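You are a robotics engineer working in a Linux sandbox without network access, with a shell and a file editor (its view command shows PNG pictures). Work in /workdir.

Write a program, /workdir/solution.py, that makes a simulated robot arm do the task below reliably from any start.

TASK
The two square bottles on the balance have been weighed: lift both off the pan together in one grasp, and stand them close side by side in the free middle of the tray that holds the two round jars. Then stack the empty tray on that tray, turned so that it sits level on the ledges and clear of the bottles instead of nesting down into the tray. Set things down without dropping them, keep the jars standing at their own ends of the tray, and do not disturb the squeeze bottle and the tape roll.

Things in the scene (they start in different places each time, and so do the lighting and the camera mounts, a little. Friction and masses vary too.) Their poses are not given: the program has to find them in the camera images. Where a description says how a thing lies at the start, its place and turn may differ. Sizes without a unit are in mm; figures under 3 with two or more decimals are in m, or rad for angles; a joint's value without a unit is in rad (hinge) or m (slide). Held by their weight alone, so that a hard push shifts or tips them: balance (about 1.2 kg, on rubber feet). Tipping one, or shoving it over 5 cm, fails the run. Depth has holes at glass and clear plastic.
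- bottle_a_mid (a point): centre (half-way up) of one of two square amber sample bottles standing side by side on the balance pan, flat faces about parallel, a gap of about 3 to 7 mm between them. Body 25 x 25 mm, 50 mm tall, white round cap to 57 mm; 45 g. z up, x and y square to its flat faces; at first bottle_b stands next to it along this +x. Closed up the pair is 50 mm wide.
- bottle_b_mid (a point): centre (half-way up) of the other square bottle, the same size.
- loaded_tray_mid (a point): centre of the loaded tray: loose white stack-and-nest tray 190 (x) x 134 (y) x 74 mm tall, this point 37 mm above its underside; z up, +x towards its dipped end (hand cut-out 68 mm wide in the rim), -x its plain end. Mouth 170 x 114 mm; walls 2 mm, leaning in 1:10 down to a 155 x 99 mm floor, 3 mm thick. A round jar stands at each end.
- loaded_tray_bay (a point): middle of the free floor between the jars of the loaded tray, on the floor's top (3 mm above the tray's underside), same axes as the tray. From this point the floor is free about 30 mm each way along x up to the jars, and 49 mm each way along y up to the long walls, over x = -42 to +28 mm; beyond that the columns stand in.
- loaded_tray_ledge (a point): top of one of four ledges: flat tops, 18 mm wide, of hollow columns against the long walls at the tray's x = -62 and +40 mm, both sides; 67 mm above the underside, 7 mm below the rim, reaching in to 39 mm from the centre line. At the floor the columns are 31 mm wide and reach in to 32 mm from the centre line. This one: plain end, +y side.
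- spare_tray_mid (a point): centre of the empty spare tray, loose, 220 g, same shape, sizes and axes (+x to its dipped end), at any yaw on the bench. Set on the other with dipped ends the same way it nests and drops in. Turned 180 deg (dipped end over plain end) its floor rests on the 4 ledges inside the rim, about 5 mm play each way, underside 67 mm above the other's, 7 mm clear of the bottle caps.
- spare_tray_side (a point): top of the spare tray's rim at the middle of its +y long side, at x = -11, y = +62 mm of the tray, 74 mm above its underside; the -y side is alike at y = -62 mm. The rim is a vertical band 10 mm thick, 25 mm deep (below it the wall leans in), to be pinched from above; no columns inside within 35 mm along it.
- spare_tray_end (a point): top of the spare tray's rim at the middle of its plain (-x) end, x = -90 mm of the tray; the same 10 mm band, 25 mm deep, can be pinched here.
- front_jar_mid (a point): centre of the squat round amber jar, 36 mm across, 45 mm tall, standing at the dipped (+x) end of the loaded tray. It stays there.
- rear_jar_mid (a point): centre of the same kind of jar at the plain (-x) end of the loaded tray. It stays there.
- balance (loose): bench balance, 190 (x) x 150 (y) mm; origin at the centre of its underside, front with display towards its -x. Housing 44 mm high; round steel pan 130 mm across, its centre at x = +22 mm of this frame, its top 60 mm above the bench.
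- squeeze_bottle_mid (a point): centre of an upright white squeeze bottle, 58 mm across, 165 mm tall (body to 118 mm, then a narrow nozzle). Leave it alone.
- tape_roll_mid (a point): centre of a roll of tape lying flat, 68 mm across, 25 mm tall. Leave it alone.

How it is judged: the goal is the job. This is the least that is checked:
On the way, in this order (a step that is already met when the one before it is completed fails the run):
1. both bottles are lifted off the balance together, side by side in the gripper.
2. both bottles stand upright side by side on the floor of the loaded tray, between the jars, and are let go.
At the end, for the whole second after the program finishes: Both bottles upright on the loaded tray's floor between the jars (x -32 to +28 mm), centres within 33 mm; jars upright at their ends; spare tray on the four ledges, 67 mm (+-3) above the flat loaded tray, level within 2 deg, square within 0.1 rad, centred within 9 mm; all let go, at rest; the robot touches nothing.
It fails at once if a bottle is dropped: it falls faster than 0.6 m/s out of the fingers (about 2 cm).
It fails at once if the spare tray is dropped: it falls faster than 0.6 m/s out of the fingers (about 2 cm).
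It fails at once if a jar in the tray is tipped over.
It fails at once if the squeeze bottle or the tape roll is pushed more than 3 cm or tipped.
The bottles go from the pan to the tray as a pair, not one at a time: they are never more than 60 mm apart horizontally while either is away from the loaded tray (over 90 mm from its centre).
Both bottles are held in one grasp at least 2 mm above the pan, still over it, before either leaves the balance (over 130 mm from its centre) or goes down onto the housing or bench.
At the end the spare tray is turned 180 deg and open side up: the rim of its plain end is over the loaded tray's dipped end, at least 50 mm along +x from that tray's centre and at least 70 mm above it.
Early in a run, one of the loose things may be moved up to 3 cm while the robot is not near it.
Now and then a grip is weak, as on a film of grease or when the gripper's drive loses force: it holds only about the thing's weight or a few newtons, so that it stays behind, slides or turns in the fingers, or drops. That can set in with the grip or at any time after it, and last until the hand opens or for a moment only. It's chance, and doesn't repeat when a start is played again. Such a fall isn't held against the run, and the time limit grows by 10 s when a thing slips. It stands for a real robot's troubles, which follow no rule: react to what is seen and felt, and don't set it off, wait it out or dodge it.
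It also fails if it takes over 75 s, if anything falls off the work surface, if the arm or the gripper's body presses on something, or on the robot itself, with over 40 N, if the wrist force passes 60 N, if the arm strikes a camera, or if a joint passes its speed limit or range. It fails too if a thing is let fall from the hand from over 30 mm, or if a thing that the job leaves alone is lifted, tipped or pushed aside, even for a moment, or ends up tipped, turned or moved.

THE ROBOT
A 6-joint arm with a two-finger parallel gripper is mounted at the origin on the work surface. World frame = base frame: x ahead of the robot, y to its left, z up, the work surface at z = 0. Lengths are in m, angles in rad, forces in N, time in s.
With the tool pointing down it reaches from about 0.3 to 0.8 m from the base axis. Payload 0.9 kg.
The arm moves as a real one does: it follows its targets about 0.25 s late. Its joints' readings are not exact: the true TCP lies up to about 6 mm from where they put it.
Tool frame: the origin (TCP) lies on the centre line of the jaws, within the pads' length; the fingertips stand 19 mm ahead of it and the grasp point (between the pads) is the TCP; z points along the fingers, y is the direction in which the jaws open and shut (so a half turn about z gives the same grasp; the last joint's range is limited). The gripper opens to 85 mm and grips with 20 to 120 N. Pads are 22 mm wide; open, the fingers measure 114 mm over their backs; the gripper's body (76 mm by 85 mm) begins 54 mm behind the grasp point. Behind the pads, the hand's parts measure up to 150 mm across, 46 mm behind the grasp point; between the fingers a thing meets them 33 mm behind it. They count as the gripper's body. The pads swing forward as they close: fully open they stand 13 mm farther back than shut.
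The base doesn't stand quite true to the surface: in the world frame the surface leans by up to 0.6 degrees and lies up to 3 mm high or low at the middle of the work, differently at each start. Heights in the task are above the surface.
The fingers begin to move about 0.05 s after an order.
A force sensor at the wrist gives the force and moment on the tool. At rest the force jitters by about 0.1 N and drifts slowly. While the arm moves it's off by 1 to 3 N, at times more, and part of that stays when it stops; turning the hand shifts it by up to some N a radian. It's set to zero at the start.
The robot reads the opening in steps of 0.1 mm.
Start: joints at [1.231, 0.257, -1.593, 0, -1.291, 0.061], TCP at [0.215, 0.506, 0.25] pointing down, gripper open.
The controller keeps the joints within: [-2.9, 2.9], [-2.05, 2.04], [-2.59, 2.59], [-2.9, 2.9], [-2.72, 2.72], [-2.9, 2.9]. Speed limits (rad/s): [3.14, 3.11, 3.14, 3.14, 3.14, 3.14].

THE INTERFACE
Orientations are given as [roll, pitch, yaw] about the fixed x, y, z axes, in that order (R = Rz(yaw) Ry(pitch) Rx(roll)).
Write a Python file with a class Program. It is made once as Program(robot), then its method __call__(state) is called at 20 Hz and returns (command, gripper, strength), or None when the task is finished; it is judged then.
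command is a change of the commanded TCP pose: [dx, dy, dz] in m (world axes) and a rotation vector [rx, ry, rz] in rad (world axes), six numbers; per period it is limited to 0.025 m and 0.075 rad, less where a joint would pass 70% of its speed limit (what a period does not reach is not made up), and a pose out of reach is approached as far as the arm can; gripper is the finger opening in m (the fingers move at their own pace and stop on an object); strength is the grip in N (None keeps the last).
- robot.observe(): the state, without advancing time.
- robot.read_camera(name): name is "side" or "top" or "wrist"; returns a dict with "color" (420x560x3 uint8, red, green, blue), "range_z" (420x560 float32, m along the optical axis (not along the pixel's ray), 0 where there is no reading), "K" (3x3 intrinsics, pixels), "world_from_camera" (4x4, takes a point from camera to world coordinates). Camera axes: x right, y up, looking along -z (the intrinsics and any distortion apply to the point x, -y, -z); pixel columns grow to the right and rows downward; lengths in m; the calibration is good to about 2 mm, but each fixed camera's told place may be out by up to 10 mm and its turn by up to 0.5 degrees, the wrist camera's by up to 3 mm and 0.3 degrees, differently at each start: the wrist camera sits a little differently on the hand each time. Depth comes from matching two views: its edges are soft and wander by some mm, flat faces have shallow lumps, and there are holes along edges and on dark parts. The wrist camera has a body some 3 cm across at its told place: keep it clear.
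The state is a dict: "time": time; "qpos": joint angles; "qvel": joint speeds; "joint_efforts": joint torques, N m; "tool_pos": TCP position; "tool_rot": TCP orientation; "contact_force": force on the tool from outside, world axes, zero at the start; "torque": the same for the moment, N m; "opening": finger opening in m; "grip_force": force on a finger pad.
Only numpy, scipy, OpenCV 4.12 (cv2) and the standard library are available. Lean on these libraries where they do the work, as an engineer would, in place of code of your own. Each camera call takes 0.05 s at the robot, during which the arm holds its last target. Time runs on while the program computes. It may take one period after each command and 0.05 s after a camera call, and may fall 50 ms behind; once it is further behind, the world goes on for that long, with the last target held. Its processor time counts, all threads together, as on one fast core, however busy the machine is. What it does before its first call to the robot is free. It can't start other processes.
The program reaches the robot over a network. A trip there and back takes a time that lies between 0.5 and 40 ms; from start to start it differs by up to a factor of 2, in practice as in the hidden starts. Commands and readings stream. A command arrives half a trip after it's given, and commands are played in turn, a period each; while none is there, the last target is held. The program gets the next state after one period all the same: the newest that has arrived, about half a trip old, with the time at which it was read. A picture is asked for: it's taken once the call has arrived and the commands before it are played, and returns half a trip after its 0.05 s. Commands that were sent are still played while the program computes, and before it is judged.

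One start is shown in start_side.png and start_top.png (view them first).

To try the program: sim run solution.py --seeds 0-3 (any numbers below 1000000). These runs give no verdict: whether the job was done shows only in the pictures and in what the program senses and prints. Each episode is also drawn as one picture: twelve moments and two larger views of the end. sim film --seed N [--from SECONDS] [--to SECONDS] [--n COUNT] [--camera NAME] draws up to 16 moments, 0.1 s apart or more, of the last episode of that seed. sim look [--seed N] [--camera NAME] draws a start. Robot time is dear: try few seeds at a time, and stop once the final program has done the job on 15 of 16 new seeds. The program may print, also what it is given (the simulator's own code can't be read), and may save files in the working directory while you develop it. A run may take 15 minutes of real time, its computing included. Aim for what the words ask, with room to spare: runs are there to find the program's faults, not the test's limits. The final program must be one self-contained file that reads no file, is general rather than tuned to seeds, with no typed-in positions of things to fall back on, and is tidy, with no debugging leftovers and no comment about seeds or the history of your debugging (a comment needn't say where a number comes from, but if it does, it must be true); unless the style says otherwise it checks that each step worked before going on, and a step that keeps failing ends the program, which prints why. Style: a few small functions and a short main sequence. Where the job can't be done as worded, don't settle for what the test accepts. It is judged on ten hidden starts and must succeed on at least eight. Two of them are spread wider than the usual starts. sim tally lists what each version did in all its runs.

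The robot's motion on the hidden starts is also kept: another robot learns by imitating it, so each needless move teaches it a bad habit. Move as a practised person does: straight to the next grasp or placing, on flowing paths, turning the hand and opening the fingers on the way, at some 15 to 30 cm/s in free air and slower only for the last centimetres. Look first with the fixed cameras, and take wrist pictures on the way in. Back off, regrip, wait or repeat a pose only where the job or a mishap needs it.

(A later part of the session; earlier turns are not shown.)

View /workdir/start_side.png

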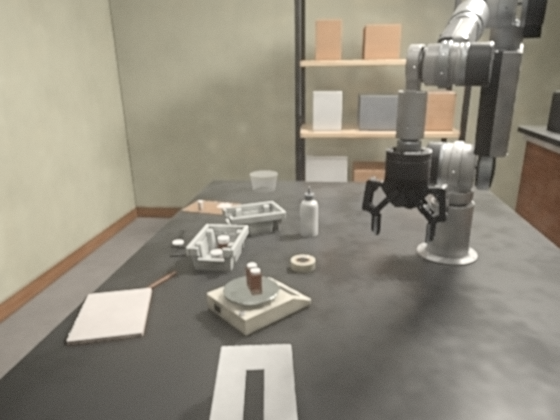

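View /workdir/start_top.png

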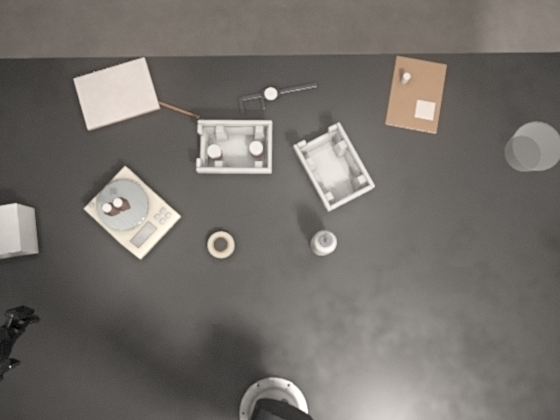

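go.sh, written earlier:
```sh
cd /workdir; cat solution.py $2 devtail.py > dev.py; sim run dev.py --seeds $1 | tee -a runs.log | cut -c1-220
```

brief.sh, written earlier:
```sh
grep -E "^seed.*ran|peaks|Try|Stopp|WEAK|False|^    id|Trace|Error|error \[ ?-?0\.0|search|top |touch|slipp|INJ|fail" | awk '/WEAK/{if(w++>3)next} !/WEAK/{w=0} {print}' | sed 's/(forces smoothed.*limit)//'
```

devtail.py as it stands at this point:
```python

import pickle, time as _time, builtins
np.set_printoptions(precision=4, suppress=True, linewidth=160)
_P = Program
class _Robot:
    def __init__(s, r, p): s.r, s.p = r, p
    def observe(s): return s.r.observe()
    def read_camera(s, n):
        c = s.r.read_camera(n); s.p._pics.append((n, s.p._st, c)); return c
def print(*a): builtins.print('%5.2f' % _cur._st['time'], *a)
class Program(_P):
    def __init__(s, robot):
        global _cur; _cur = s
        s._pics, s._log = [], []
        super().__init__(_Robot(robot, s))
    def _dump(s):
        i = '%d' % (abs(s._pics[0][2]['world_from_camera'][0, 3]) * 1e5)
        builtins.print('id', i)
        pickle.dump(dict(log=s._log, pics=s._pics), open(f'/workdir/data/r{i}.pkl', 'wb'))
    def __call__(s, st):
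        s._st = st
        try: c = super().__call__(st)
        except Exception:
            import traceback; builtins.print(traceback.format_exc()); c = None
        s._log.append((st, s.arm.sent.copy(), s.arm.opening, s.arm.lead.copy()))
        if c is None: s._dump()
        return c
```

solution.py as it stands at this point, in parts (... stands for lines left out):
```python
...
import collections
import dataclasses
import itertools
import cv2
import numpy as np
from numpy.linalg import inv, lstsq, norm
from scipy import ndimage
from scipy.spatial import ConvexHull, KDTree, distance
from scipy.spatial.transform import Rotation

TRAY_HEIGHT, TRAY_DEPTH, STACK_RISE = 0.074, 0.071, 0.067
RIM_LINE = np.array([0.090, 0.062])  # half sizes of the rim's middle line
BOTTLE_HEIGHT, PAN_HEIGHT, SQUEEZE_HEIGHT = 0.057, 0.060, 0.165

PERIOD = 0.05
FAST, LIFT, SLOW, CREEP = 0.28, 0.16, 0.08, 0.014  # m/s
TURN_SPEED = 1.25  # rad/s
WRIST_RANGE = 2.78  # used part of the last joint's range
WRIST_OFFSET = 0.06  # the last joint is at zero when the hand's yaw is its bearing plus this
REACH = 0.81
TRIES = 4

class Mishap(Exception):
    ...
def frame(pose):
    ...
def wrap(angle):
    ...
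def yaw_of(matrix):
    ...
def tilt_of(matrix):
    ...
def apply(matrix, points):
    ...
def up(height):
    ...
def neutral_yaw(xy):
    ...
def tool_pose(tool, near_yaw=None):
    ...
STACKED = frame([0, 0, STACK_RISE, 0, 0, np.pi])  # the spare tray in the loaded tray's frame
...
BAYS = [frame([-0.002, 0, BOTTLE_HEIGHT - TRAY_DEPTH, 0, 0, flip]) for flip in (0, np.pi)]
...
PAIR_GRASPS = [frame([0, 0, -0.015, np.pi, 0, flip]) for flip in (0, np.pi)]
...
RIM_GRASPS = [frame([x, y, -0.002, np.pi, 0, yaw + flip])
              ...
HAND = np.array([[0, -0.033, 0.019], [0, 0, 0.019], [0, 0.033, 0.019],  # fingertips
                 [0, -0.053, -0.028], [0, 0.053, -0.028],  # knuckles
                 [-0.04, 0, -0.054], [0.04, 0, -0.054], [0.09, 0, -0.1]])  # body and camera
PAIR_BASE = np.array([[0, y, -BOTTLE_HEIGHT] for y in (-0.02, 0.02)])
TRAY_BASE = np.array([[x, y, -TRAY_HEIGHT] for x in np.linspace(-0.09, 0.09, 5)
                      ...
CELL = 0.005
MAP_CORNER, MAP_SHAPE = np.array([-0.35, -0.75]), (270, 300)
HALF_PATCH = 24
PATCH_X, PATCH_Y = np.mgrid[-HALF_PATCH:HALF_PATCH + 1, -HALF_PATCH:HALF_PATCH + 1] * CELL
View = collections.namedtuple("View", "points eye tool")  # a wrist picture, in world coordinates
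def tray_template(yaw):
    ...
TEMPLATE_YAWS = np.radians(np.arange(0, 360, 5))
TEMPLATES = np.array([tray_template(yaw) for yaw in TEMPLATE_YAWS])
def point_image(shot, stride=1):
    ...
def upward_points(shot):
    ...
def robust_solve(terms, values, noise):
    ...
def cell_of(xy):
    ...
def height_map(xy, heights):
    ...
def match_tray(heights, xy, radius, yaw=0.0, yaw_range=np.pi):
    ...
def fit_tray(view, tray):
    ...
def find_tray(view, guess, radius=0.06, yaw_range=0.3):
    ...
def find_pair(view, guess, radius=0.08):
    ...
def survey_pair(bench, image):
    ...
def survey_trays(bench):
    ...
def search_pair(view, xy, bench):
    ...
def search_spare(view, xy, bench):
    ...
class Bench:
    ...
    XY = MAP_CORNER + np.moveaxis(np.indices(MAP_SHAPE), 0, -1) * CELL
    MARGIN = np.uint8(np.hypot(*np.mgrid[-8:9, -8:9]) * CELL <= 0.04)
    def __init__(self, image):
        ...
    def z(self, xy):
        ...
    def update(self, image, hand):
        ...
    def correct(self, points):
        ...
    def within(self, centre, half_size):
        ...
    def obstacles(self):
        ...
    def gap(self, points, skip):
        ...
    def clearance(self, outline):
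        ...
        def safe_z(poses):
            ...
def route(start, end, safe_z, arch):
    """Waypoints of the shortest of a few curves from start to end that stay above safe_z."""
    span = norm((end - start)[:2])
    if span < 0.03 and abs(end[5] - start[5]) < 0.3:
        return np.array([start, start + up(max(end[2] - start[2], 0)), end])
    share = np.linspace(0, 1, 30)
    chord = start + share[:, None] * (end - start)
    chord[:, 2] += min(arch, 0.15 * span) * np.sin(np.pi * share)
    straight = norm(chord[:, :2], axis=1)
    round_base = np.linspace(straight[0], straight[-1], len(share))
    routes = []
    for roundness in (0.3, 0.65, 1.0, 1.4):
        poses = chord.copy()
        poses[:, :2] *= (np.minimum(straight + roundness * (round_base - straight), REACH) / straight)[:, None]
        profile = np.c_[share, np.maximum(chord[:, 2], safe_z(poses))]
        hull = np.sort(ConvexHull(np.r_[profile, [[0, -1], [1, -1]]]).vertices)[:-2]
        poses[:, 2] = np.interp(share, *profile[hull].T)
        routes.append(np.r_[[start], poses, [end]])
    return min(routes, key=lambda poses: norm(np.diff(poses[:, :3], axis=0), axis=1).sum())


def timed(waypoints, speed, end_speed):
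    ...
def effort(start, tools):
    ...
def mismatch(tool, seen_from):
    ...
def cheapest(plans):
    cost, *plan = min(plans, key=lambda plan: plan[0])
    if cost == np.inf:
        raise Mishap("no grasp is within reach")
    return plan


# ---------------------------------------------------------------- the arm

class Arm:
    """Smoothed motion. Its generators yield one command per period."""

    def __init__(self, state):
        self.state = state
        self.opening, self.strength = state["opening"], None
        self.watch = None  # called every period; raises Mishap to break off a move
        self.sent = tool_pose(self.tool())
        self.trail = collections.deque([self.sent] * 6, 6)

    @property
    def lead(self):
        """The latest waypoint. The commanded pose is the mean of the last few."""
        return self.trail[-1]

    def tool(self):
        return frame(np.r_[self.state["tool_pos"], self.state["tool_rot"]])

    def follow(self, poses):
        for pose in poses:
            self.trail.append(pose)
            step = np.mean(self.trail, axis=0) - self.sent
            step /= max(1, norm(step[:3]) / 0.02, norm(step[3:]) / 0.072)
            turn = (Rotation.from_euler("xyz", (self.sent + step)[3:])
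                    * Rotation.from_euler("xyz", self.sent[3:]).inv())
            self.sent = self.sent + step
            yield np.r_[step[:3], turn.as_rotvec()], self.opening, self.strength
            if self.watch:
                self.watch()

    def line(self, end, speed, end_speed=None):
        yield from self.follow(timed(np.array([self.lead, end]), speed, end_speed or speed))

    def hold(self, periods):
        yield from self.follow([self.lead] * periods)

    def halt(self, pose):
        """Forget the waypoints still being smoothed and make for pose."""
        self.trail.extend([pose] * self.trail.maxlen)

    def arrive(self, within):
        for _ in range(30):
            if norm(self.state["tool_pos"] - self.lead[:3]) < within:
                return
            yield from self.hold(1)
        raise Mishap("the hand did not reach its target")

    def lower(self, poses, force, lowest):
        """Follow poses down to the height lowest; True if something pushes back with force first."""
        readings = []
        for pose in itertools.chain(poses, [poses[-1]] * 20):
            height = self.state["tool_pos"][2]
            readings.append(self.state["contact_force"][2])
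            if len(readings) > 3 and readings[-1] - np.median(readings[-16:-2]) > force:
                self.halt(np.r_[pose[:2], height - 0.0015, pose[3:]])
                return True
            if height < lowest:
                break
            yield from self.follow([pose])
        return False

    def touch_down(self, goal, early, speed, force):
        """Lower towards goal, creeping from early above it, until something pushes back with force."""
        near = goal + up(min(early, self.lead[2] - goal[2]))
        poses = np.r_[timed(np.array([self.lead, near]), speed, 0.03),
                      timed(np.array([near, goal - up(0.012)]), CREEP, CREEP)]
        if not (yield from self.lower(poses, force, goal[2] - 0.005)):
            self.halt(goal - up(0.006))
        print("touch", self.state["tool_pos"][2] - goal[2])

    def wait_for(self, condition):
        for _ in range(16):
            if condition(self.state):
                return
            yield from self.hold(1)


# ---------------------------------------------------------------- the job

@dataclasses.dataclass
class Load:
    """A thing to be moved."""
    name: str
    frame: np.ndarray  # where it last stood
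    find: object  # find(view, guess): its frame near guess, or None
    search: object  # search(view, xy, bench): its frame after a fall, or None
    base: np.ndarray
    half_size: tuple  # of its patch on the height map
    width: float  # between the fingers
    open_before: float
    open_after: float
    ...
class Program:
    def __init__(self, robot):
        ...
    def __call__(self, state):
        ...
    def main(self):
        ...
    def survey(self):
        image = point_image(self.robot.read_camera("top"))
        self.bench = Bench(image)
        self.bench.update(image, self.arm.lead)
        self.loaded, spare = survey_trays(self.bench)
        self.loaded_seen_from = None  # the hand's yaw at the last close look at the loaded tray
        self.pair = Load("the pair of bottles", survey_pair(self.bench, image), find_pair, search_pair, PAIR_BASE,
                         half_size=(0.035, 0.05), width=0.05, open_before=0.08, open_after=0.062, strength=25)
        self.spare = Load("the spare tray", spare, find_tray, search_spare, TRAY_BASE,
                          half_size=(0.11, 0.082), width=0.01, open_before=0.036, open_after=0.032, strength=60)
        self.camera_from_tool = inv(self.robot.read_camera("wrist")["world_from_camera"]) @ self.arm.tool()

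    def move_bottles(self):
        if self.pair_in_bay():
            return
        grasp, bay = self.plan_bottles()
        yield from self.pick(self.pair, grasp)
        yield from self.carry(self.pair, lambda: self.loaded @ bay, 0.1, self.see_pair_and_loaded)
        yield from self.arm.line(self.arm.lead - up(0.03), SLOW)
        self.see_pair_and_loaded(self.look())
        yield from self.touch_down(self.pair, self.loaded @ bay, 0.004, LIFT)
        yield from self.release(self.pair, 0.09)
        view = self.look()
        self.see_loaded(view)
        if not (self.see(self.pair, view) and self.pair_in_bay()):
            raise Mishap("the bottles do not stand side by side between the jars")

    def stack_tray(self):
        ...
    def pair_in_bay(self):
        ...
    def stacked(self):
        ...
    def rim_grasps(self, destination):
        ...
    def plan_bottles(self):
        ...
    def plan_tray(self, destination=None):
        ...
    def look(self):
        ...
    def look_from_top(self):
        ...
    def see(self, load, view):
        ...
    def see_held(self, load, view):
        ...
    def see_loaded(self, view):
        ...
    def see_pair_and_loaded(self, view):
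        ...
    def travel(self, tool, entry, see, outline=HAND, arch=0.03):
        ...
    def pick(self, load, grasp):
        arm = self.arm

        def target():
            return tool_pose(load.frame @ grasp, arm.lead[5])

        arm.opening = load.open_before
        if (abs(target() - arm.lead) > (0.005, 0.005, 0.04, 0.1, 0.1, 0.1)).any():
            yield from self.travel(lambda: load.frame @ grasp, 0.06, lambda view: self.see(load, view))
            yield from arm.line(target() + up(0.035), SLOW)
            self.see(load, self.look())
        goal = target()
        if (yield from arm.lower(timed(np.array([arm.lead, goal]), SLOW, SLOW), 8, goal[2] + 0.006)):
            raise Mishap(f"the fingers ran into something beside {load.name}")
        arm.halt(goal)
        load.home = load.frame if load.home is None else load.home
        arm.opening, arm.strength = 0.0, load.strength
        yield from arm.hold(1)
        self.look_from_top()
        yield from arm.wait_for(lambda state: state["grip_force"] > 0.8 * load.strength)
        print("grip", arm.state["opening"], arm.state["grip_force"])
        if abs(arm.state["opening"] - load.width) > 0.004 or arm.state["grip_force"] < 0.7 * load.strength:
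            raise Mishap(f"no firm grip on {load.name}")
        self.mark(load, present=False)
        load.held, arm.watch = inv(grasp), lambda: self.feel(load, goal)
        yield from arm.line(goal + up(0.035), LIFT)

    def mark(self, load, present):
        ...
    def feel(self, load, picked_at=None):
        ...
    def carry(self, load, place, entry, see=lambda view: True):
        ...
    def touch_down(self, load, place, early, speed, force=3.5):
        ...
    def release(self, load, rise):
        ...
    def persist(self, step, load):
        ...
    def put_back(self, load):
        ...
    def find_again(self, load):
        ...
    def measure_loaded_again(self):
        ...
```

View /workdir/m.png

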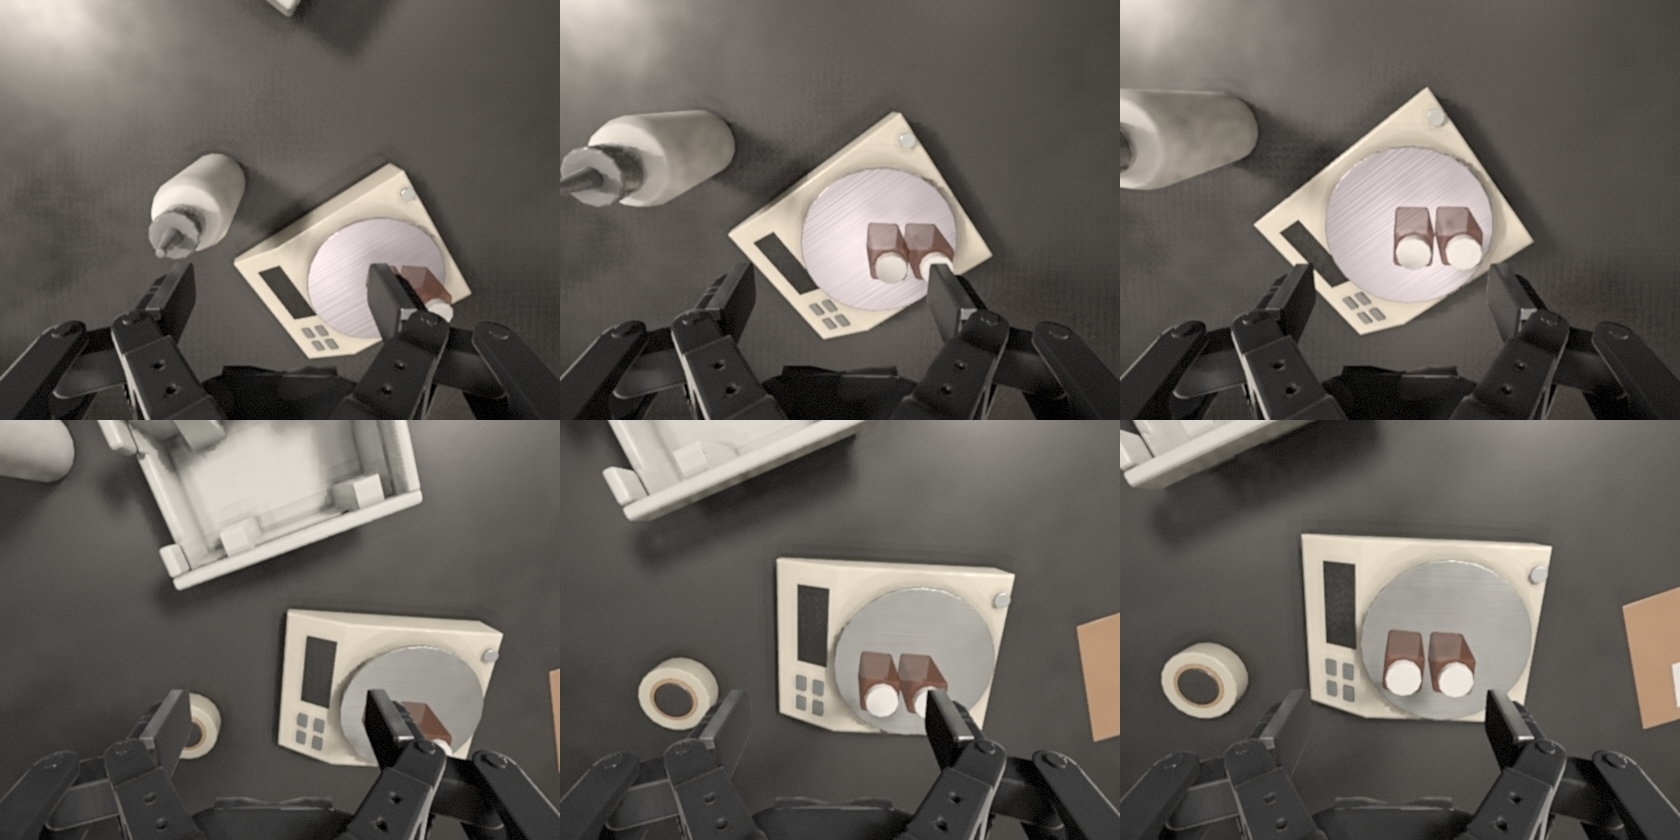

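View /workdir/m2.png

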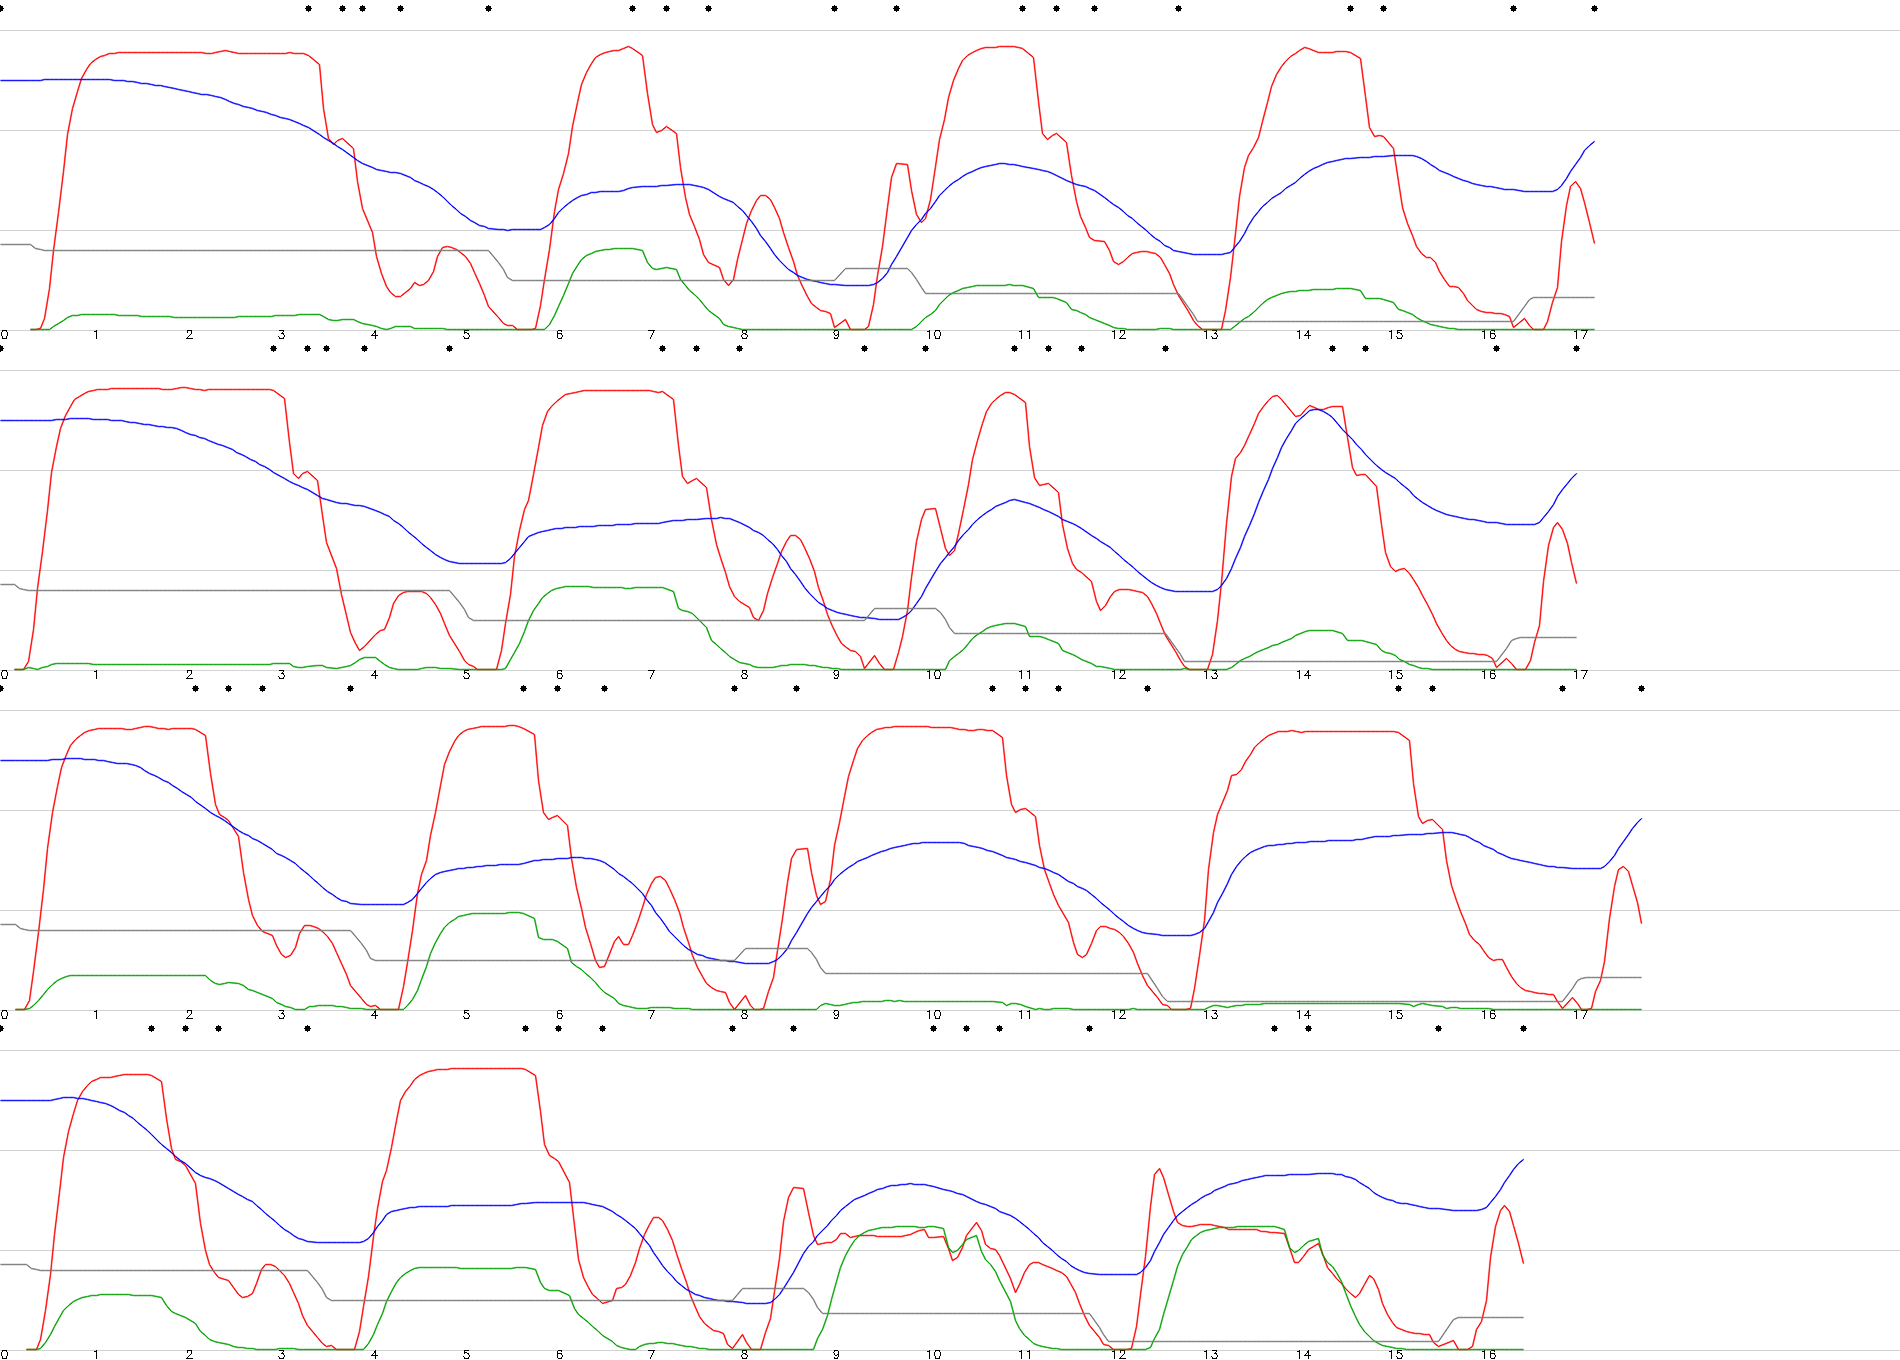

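```bash
cd /workdir; python3 - <<'E'
s=open('solution.py').read()
def rep(a,b):
    global s
    assert s.count(a)==1,a
    s=s.replace(a,b)
rep("FAST, LIFT, SLOW, CREEP = 0.28, 0.16, 0.08, 0.014","FAST, LIFT, DESCEND, SLOW, CREEP = 0.28, 0.16, 0.12, 0.08, 0.014")
rep("lambda: load.frame @ grasp, 0.06, lambda","lambda: load.frame @ grasp, load.entry, lambda")
rep("yield from arm.line(target() + up(0.035), SLOW)","yield from arm.line(target() + up(0.035), DESCEND)")
rep("    open_before: float\n","    entry: float  # height over the grasp from which the hand comes straight down\n    open_before: float\n")
rep("width=0.05, open_before","width=0.05, entry=0.085, open_before")
rep("width=0.01, open_before","width=0.01, entry=0.07, open_before")
rep("self.arm.lead - up(0.03), SLOW)","self.arm.lead - up(0.035), DESCEND)")
rep("self.loaded @ bay, 0.004, LIFT)","self.loaded @ bay, 0.004, DESCEND)")
rep("[start], poses, [end]])\n    return min(routes, key=lambda poses: norm(np.diff(poses[:, :3], axis=0), axis=1).sum())",
    "[start], poses, [end]])\n    return min(routes, key=lambda poses: norm(np.diff(poses[:, :3], axis=0), axis=1).sum() + poses[:, 2].max())")
rep("Waypoints of the shortest of","Waypoints of the shortest and lowest of")
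open('solution.py','w').write(s)
E
cat > inj_a.py <<'E'

_Q = Program
class Program(_Q):
    """false weak reading at both lift-offs (one early, one after the load has risen); then a wrong loaded-tray pose"""
    n = {}
    def __call__(s, st):
        if s.arm and s.arm.watch:
            for L, dz in ((s.pair, -1), (s.spare, 0.012)):
                if L.held is not None and not s.n.get(L.name) and (s.arm.tool() @ L.held - L.frame)[2, 3] > dz and s.arm.lead[2] - s.arm.sent[2] > -1:
                    s.n[L.name] = 1; st = dict(st, grip_force=5.0); print('INJ weak')
            if s.spare.held is not None and s.n.get('c', 0) == 0 and norm((s.arm.tool() @ s.spare.held - s.spare.frame)[:2, 3]) > .03:
                s.n['c'] = 1; s.loaded = s.loaded @ frame([0, .012, 0, 0, 0, 0]); print('INJ shift')
        return super().__call__(st)
E
cat > inj_b.py <<'E'

_Q = Program
class Program(_Q):
    """let the tray slide out half-way through the carry"""
    k = 0
    def __call__(s, st):
        c = super().__call__(st)
        if c is not None and s.spare.held is not None and s.k < 5:
            here = (s.arm.tool() @ s.spare.held)[:2, 3]
            if s.k or norm(here - s.spare.frame[:2, 3]) > .45 * norm((s.loaded - s.spare.frame)[:2, 3]):
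                s.k += 1; print('INJ drop'); c = (c[0], 0.0115, c[2])
        return c
E
echo "
RIM_GRASPS = RIM_GRASPS[4:]" > inj_c.py
bash go.sh 2 inj_a.py | bash brief.sh; bash go.sh 8 inj_b.py | bash brief.sh;  bash go.sh 4 inj_c.py | bash brief.sh; tail -3 runs.log
```

```text
  peaks : {'wrist_N': 14.07, 'joint_speed': 0.41}
    Traceback (most recent call last):
    OSError: [Errno 27] File too large
     4.38 top 0.7694046 [0.015 0.01 ] 0.0
     4.68 INJ weak
     4.68 WEAK 5.0 0.049504
     4.68 Try 1: the grip on the pair of bottles went weak
     5.19 top 0.7777164 [0. 0.] 0.0
     8.69 touch 0.0003954626624677257
     8.74 top 0.7856877 [0. 0.] 0.0
     9.40 bay error [ 0.0011  0.0011 -0.0001  6.2733  0.0019 -0.0047]
    13.86 INJ weak
    13.86 WEAK 5.0 0.008687
    13.86 Try 1: the grip on the spare tray went weak
    16.01 touch 0.0014848915679806923
    17.48 WEAK 24.44649338722229 0.00952
    17.52 WEAK 21.893430948257446 0.00952
    17.57 INJ shift
    20.79 touch 0.0067395226391900875
    21.71 stack error [-0.0011  0.0095 -0.0021  6.1046  0.0007 -0.005 ]
    21.71 Try 2: the spare tray does not sit level on the ledges
    22.17 stack error [-0.0011  0.0097 -0.0021  6.104   0.0015 -0.0051]
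    28.93 touch 4.102045289355871e-05
    40.68 touch 3.460543360175872e-05
    41.59 stack error [-0.0006 -0.0002 -0.      6.2824 -0.0006  0.0033]
    id 34824
seed 8: ran (26.07 s, 0.17 s of it while the program computed)
  peaks : {'wrist_N': 12.98, 'joint_speed': 0.45}
     3.89 top 0.767843 [0.015 0.005] 0.0
     5.76 loaded False
     7.94 touch 0.0001784768199618314
     7.99 top 0.8121129 [0. 0.] 0.0
     8.66 bay error [ 0.0007  0.0008 -0.0001  0.0022 -0.0048 -3.1239]
    14.42 INJ drop
    14.47 INJ drop
    14.52 WEAK 0.0 0.011186
    14.52 INJ drop
    14.57 WEAK 0.0 0.011543000000000001
    14.57 INJ drop
    14.62 WEAK 0.0 0.011543000000000001
    14.62 INJ drop
    14.67 WEAK 0.0 0.011543000000000001
    14.72 WEAK 0.0 0.011543000000000001
    14.77 WEAK 0.0 0.006783
    14.82 Try 1: the spare tray slipped out of the fingers
    16.42 search [ 0.5614 -0.0915  0.0968  6.2762 -0.3238  1.9416]
    19.25 WEAK 15.503116250038147 0.009639
    19.25 Try 2: the grip on the spare tray went weak
    23.79 touch 3.118528297882395e-05
    24.71 stack error [-0.0009 -0.0004 -0.0001  0.0014 -0.0009 -0.0074]
    id 37373
seed 4: ran (17.98 s, 0.09 s of it while the program computed)
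  peaks : {'wrist_N': 12.65, 'joint_speed': 0.48}
     0.00 bay error [ 0.0858 -0.2523  0.058   0.      0.      1.232 ]
     4.08 top 0.83309096 [ 0.02 -0.01] 0.0
     7.53 touch 2.036125447670012e-06
     7.58 top 0.82267874 [0. 0.] 0.0
     8.24 bay error [-0.0002  0.0011  0.      6.2813 -0.0032 -0.0074]
    15.72 touch -0.0002365011232143832
    16.62 stack error [ 0.0002 -0.0006 -0.0003  0.0014  0.0055  0.002 ]
    id 34464
    id 34464
seed 4 drawn, picture: /workdir/pics/film_25_4.png
1 run
```

```bash
cd /workdir; ls -t pics | head -4; sim film --seed 8 --from 14.2 --to 21.7 --n 16 --camera side; grep -n -A60 "File too large" runs.log | grep -E "held|see|loaded" | head -0; python3 - <<'E'
s=open('devtail.py').read()
s=s.replace("pics=s._pics)","pics=[p for i,p in enumerate(s._pics) if i<2 or p[0]=='wrist'][:26])")
open('devtail.py','w').write(s)
E
rm data/r34824.pkl; du -sh data
```

```text
film_25_4.png
film_24_8.png
film_23_2.png
film_22_8.png
picture: /workdir/pics/part_1_8.png
355M	data
```

View /workdir/pics/film_24_8.png

View /workdir/pics/part_1_8.png

View /workdir/pics/film_23_2.png

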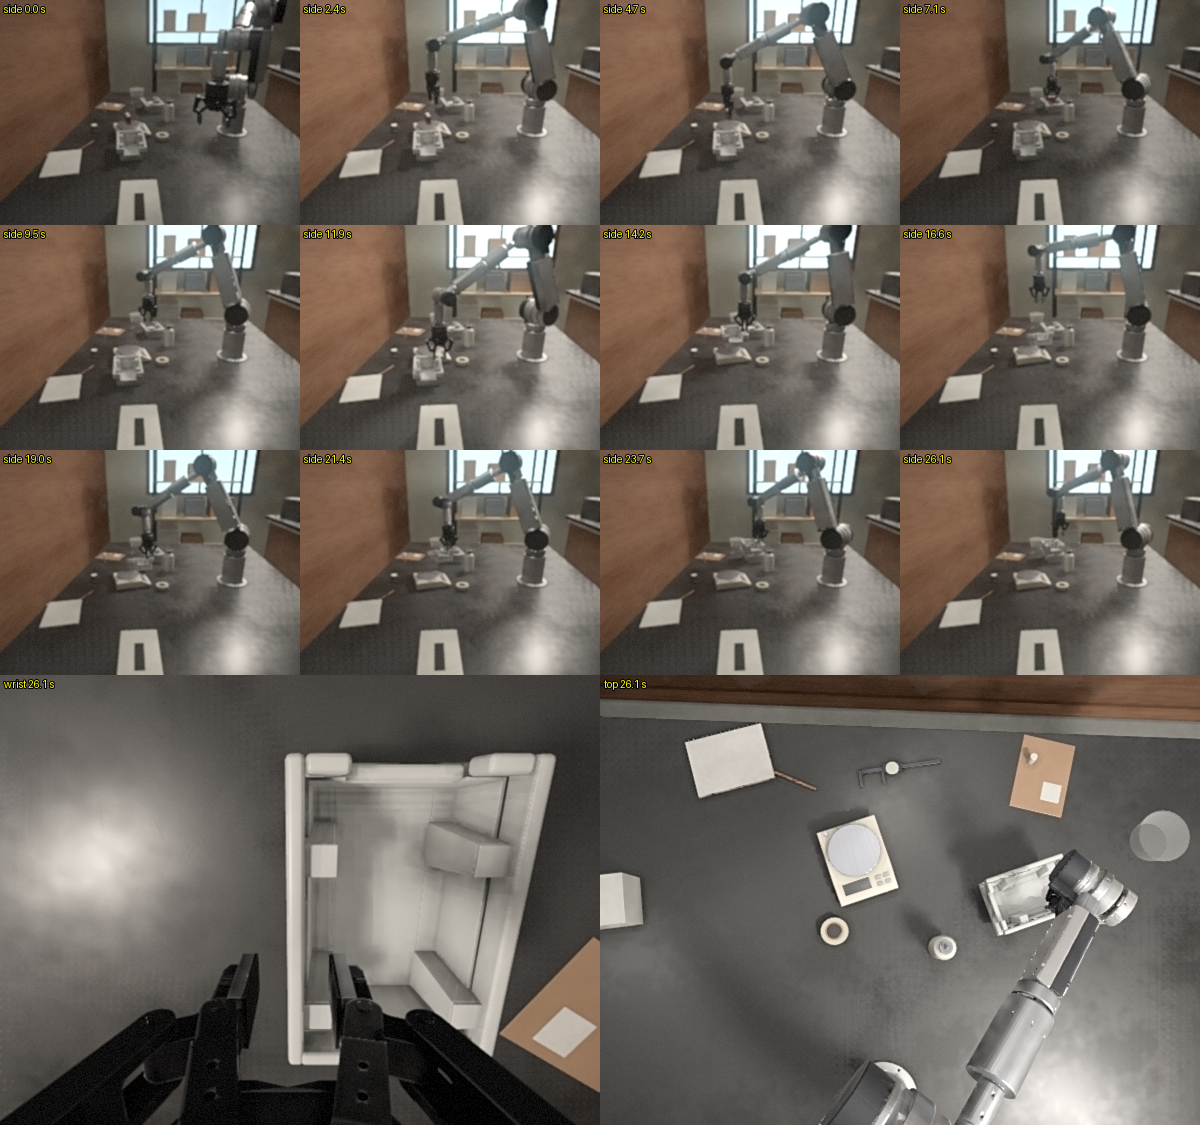

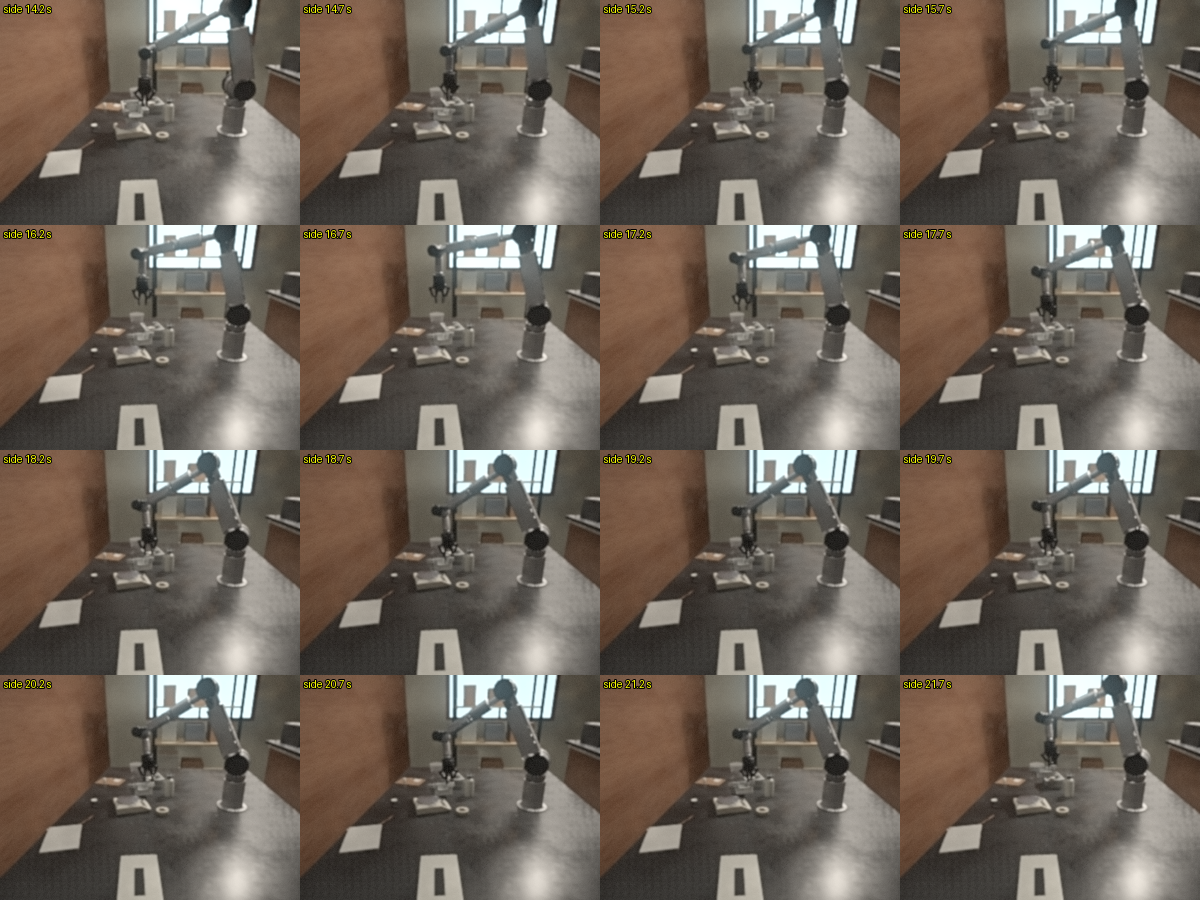

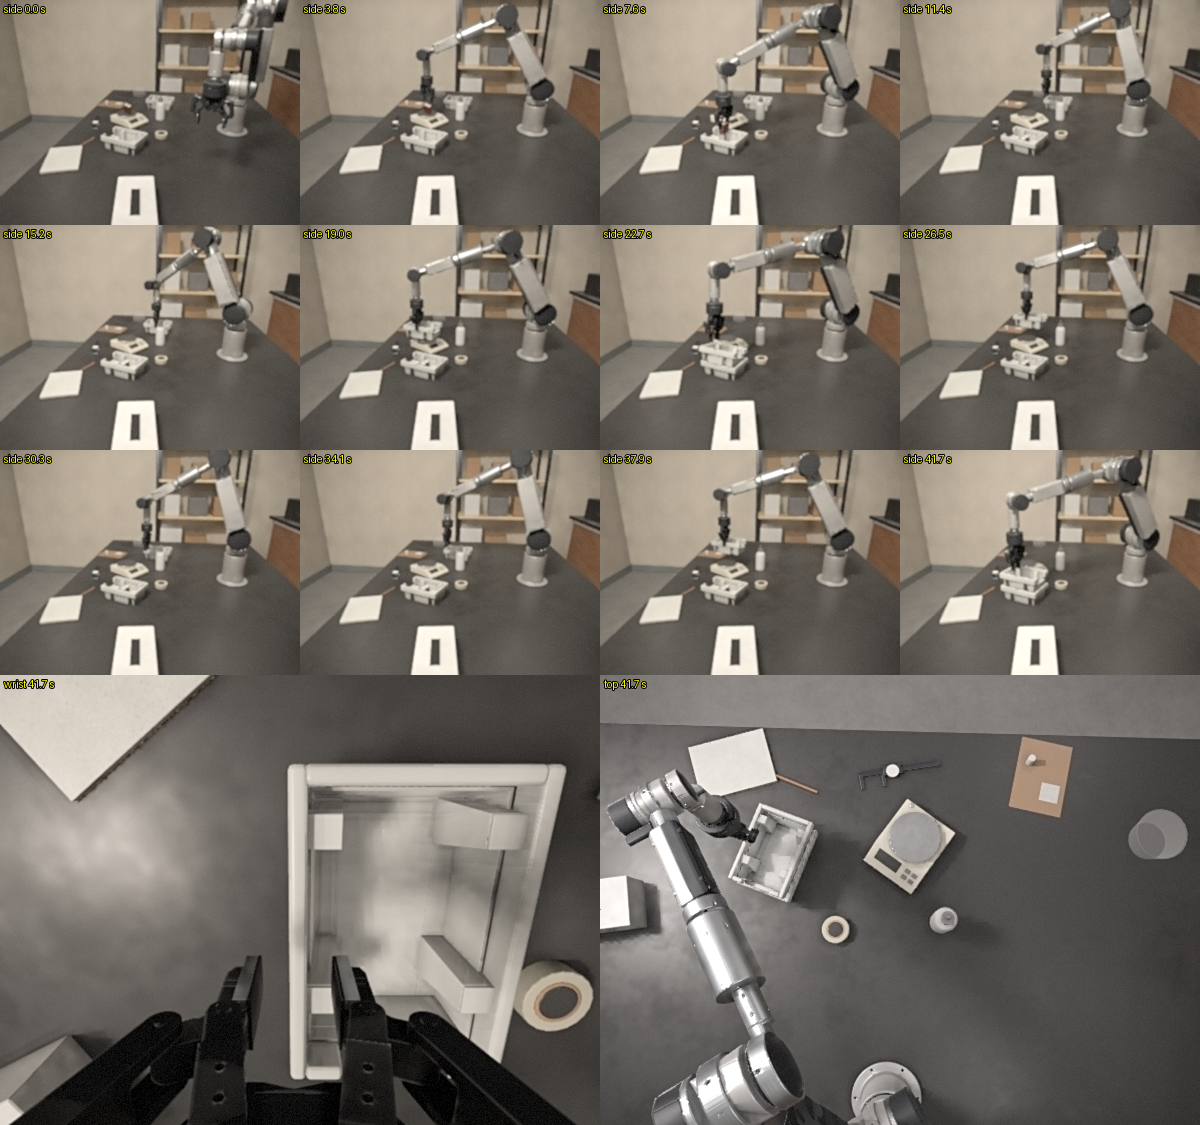

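```bash
cd /workdir; mk(){ cat > $1 <<E

_Q = Program
class Program(_Q):
    """let the bottles slide out"""
    k = 0
    def __call__(s, st):
        c = super().__call__(st)
        if c is not None and s.pair.held is not None and s.k < 6:
            here = (s.arm.tool() @ s.pair.held)[:3, 3]; f = norm((here - s.pair.frame[:3, 3])[:2]) / norm((s.loaded - s.pair.frame)[:2, 3])
            if s.k or ($2):
                s.k += 1; c = (c[0], 0.0505, c[2])
                if s.k == 1: print('INJ drop', here)
        return c
E
}
mk inj_d.py "f > .5"; mk inj_e.py "f > .95 and here[2] < .13"; mk inj_f.py "f > .06"
bash go.sh 3-5 inj_d.py | bash brief.sh; cp pics/$(ls -t pics | grep _3.png | head -1) d3.png;  cp pics/$(ls -t pics | grep _4.png | head -1) d4.png; cp pics/$(ls -t pics | grep _5.png | head -1) d5.png
bash go.sh 6 inj_e.py | bash brief.sh;  bash go.sh 7 inj_f.py | bash brief.sh
python3 -c "
import cv2,glob,os,numpy as np
f=['d3.png','d4.png','d5.png']+[max(glob.glob(f'pics/film_*_{k}.png'),key=os.path.getmtime) for k in (6,7)]
a=[cv2.imread(x)[675:] for x in f]; a.append(a[0]*0)
cv2.imwrite('m.png',cv2.resize(np.vstack([np.hstack(a[i:i+2]) for i in (0,2,4)]),None,fx=.8,fy=.8,interpolation=cv2.INTER_AREA))"
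```

View /workdir/m.png

```text
seed 3: ran (8.64 s, 0.08 s of it while the program computed)
  peaks : {'wrist_N': 6.83, 'joint_speed': 0.15}
     3.33 top 0.81638986 [ 0.02 -0.01] 0.0
     5.18 INJ drop [0.6141 0.0637 0.1596]
     5.28 WEAK 0.011442392715252936 0.050456
     5.33 WEAK 0.0 0.050456
     5.38 WEAK 0.0 0.050456
     5.43 WEAK 0.0 0.050456
     5.63 Try 1: the pair of bottles slipped out of the fingers
     7.28 search False
     7.28 Stopped: the pair of bottles is not to be seen standing upright
    id 35067
seed 4: ran (13.5 s, 0.1 s of it while the program computed)
  peaks : {'wrist_N': 27.85, 'joint_speed': 0.48}
     0.00 bay error [ 0.0858 -0.2523  0.058   0.      0.      1.232 ]
     4.09 top 0.82541835 [ 0.02 -0.01] 0.0
     5.52 INJ drop [0.5996 0.1405 0.1583]
     5.62 WEAK 4.516114415764605e-06 0.050456
     5.67 WEAK 0.0 0.050456
     5.72 WEAK 0.0 0.050456
     5.77 WEAK 0.0 0.050456
     5.77 held False
     5.88 WEAK 0.0 0.050456
     5.92 WEAK 0.0 0.050456
     5.97 WEAK 0.0 0.045815
     6.03 Try 1: the pair of bottles slipped out of the fingers
     7.58 search [ 0.6166  0.1759  0.0639  0.      0.     -0.9489]
     7.58 bay error [ 0.0359 -0.0686  0.002   0.0005 -0.0027 -0.3115]
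     9.01 see the pair of bottles False
     9.97 top 0.7919137 [0. 0.] 0.0
    10.18 Try 2: no firm grip on the pair of bottles
    10.58 see the pair of bottles False
    12.14 search False
    12.14 Stopped: the pair of bottles is not to be seen standing upright
    id 34464
seed 5: ran (10.2 s, 0.14 s of it while the program computed)
  peaks : {'wrist_N': 8.52, 'joint_speed': 0.21}
     3.21 see the pair of bottles False
     3.58 see the pair of bottles False
     5.26 top 0.8597517 [-0.03  0.01] 0.0
     6.72 INJ drop [ 0.5567 -0.1475  0.1549]
     6.82 WEAK 0.0 0.050456
     6.92 WEAK 0.0 0.050456
     6.97 WEAK 0.0 0.050456
     7.03 WEAK 0.0 0.050456
     7.17 held False
     7.28 Try 1: the pair of bottles slipped out of the fingers
     8.83 search False
     8.83 Stopped: the pair of bottles is not to be seen standing upright
    id 34775
  peaks : {'wrist_N': 61.5, 'joint_speed': 0.31}
     4.84 top 0.84948605 [ 0.025 -0.005] 0.0
     7.48 INJ drop [ 0.5425 -0.0133  0.1275]
     7.58 WEAK 0.0 0.050456
     7.63 WEAK 0.0 0.050456
     7.68 WEAK 0.0 0.050456
     7.73 WEAK 0.0 0.050456
     7.78 touch 0.028603169254457238
seed 7: ran (9.3 s, 0.08 s of it while the program computed)
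  peaks : {'wrist_N': 7.94, 'joint_speed': 0.4}
     3.04 see the pair of bottles False
     4.88 top 0.7915079 [-0.01  -0.005] 0.0
     5.84 INJ drop [ 0.5835 -0.1848  0.1526]
     5.94 WEAK 0.0 0.050456
     5.99 WEAK 0.0 0.050456
     6.04 WEAK 0.0 0.050456
     6.09 WEAK 0.0 0.050456
     6.29 Try 1: the pair of bottles slipped out of the fingers
     7.94 search False
     7.94 Stopped: the pair of bottles is not to be seen standing upright
    id 32557
```

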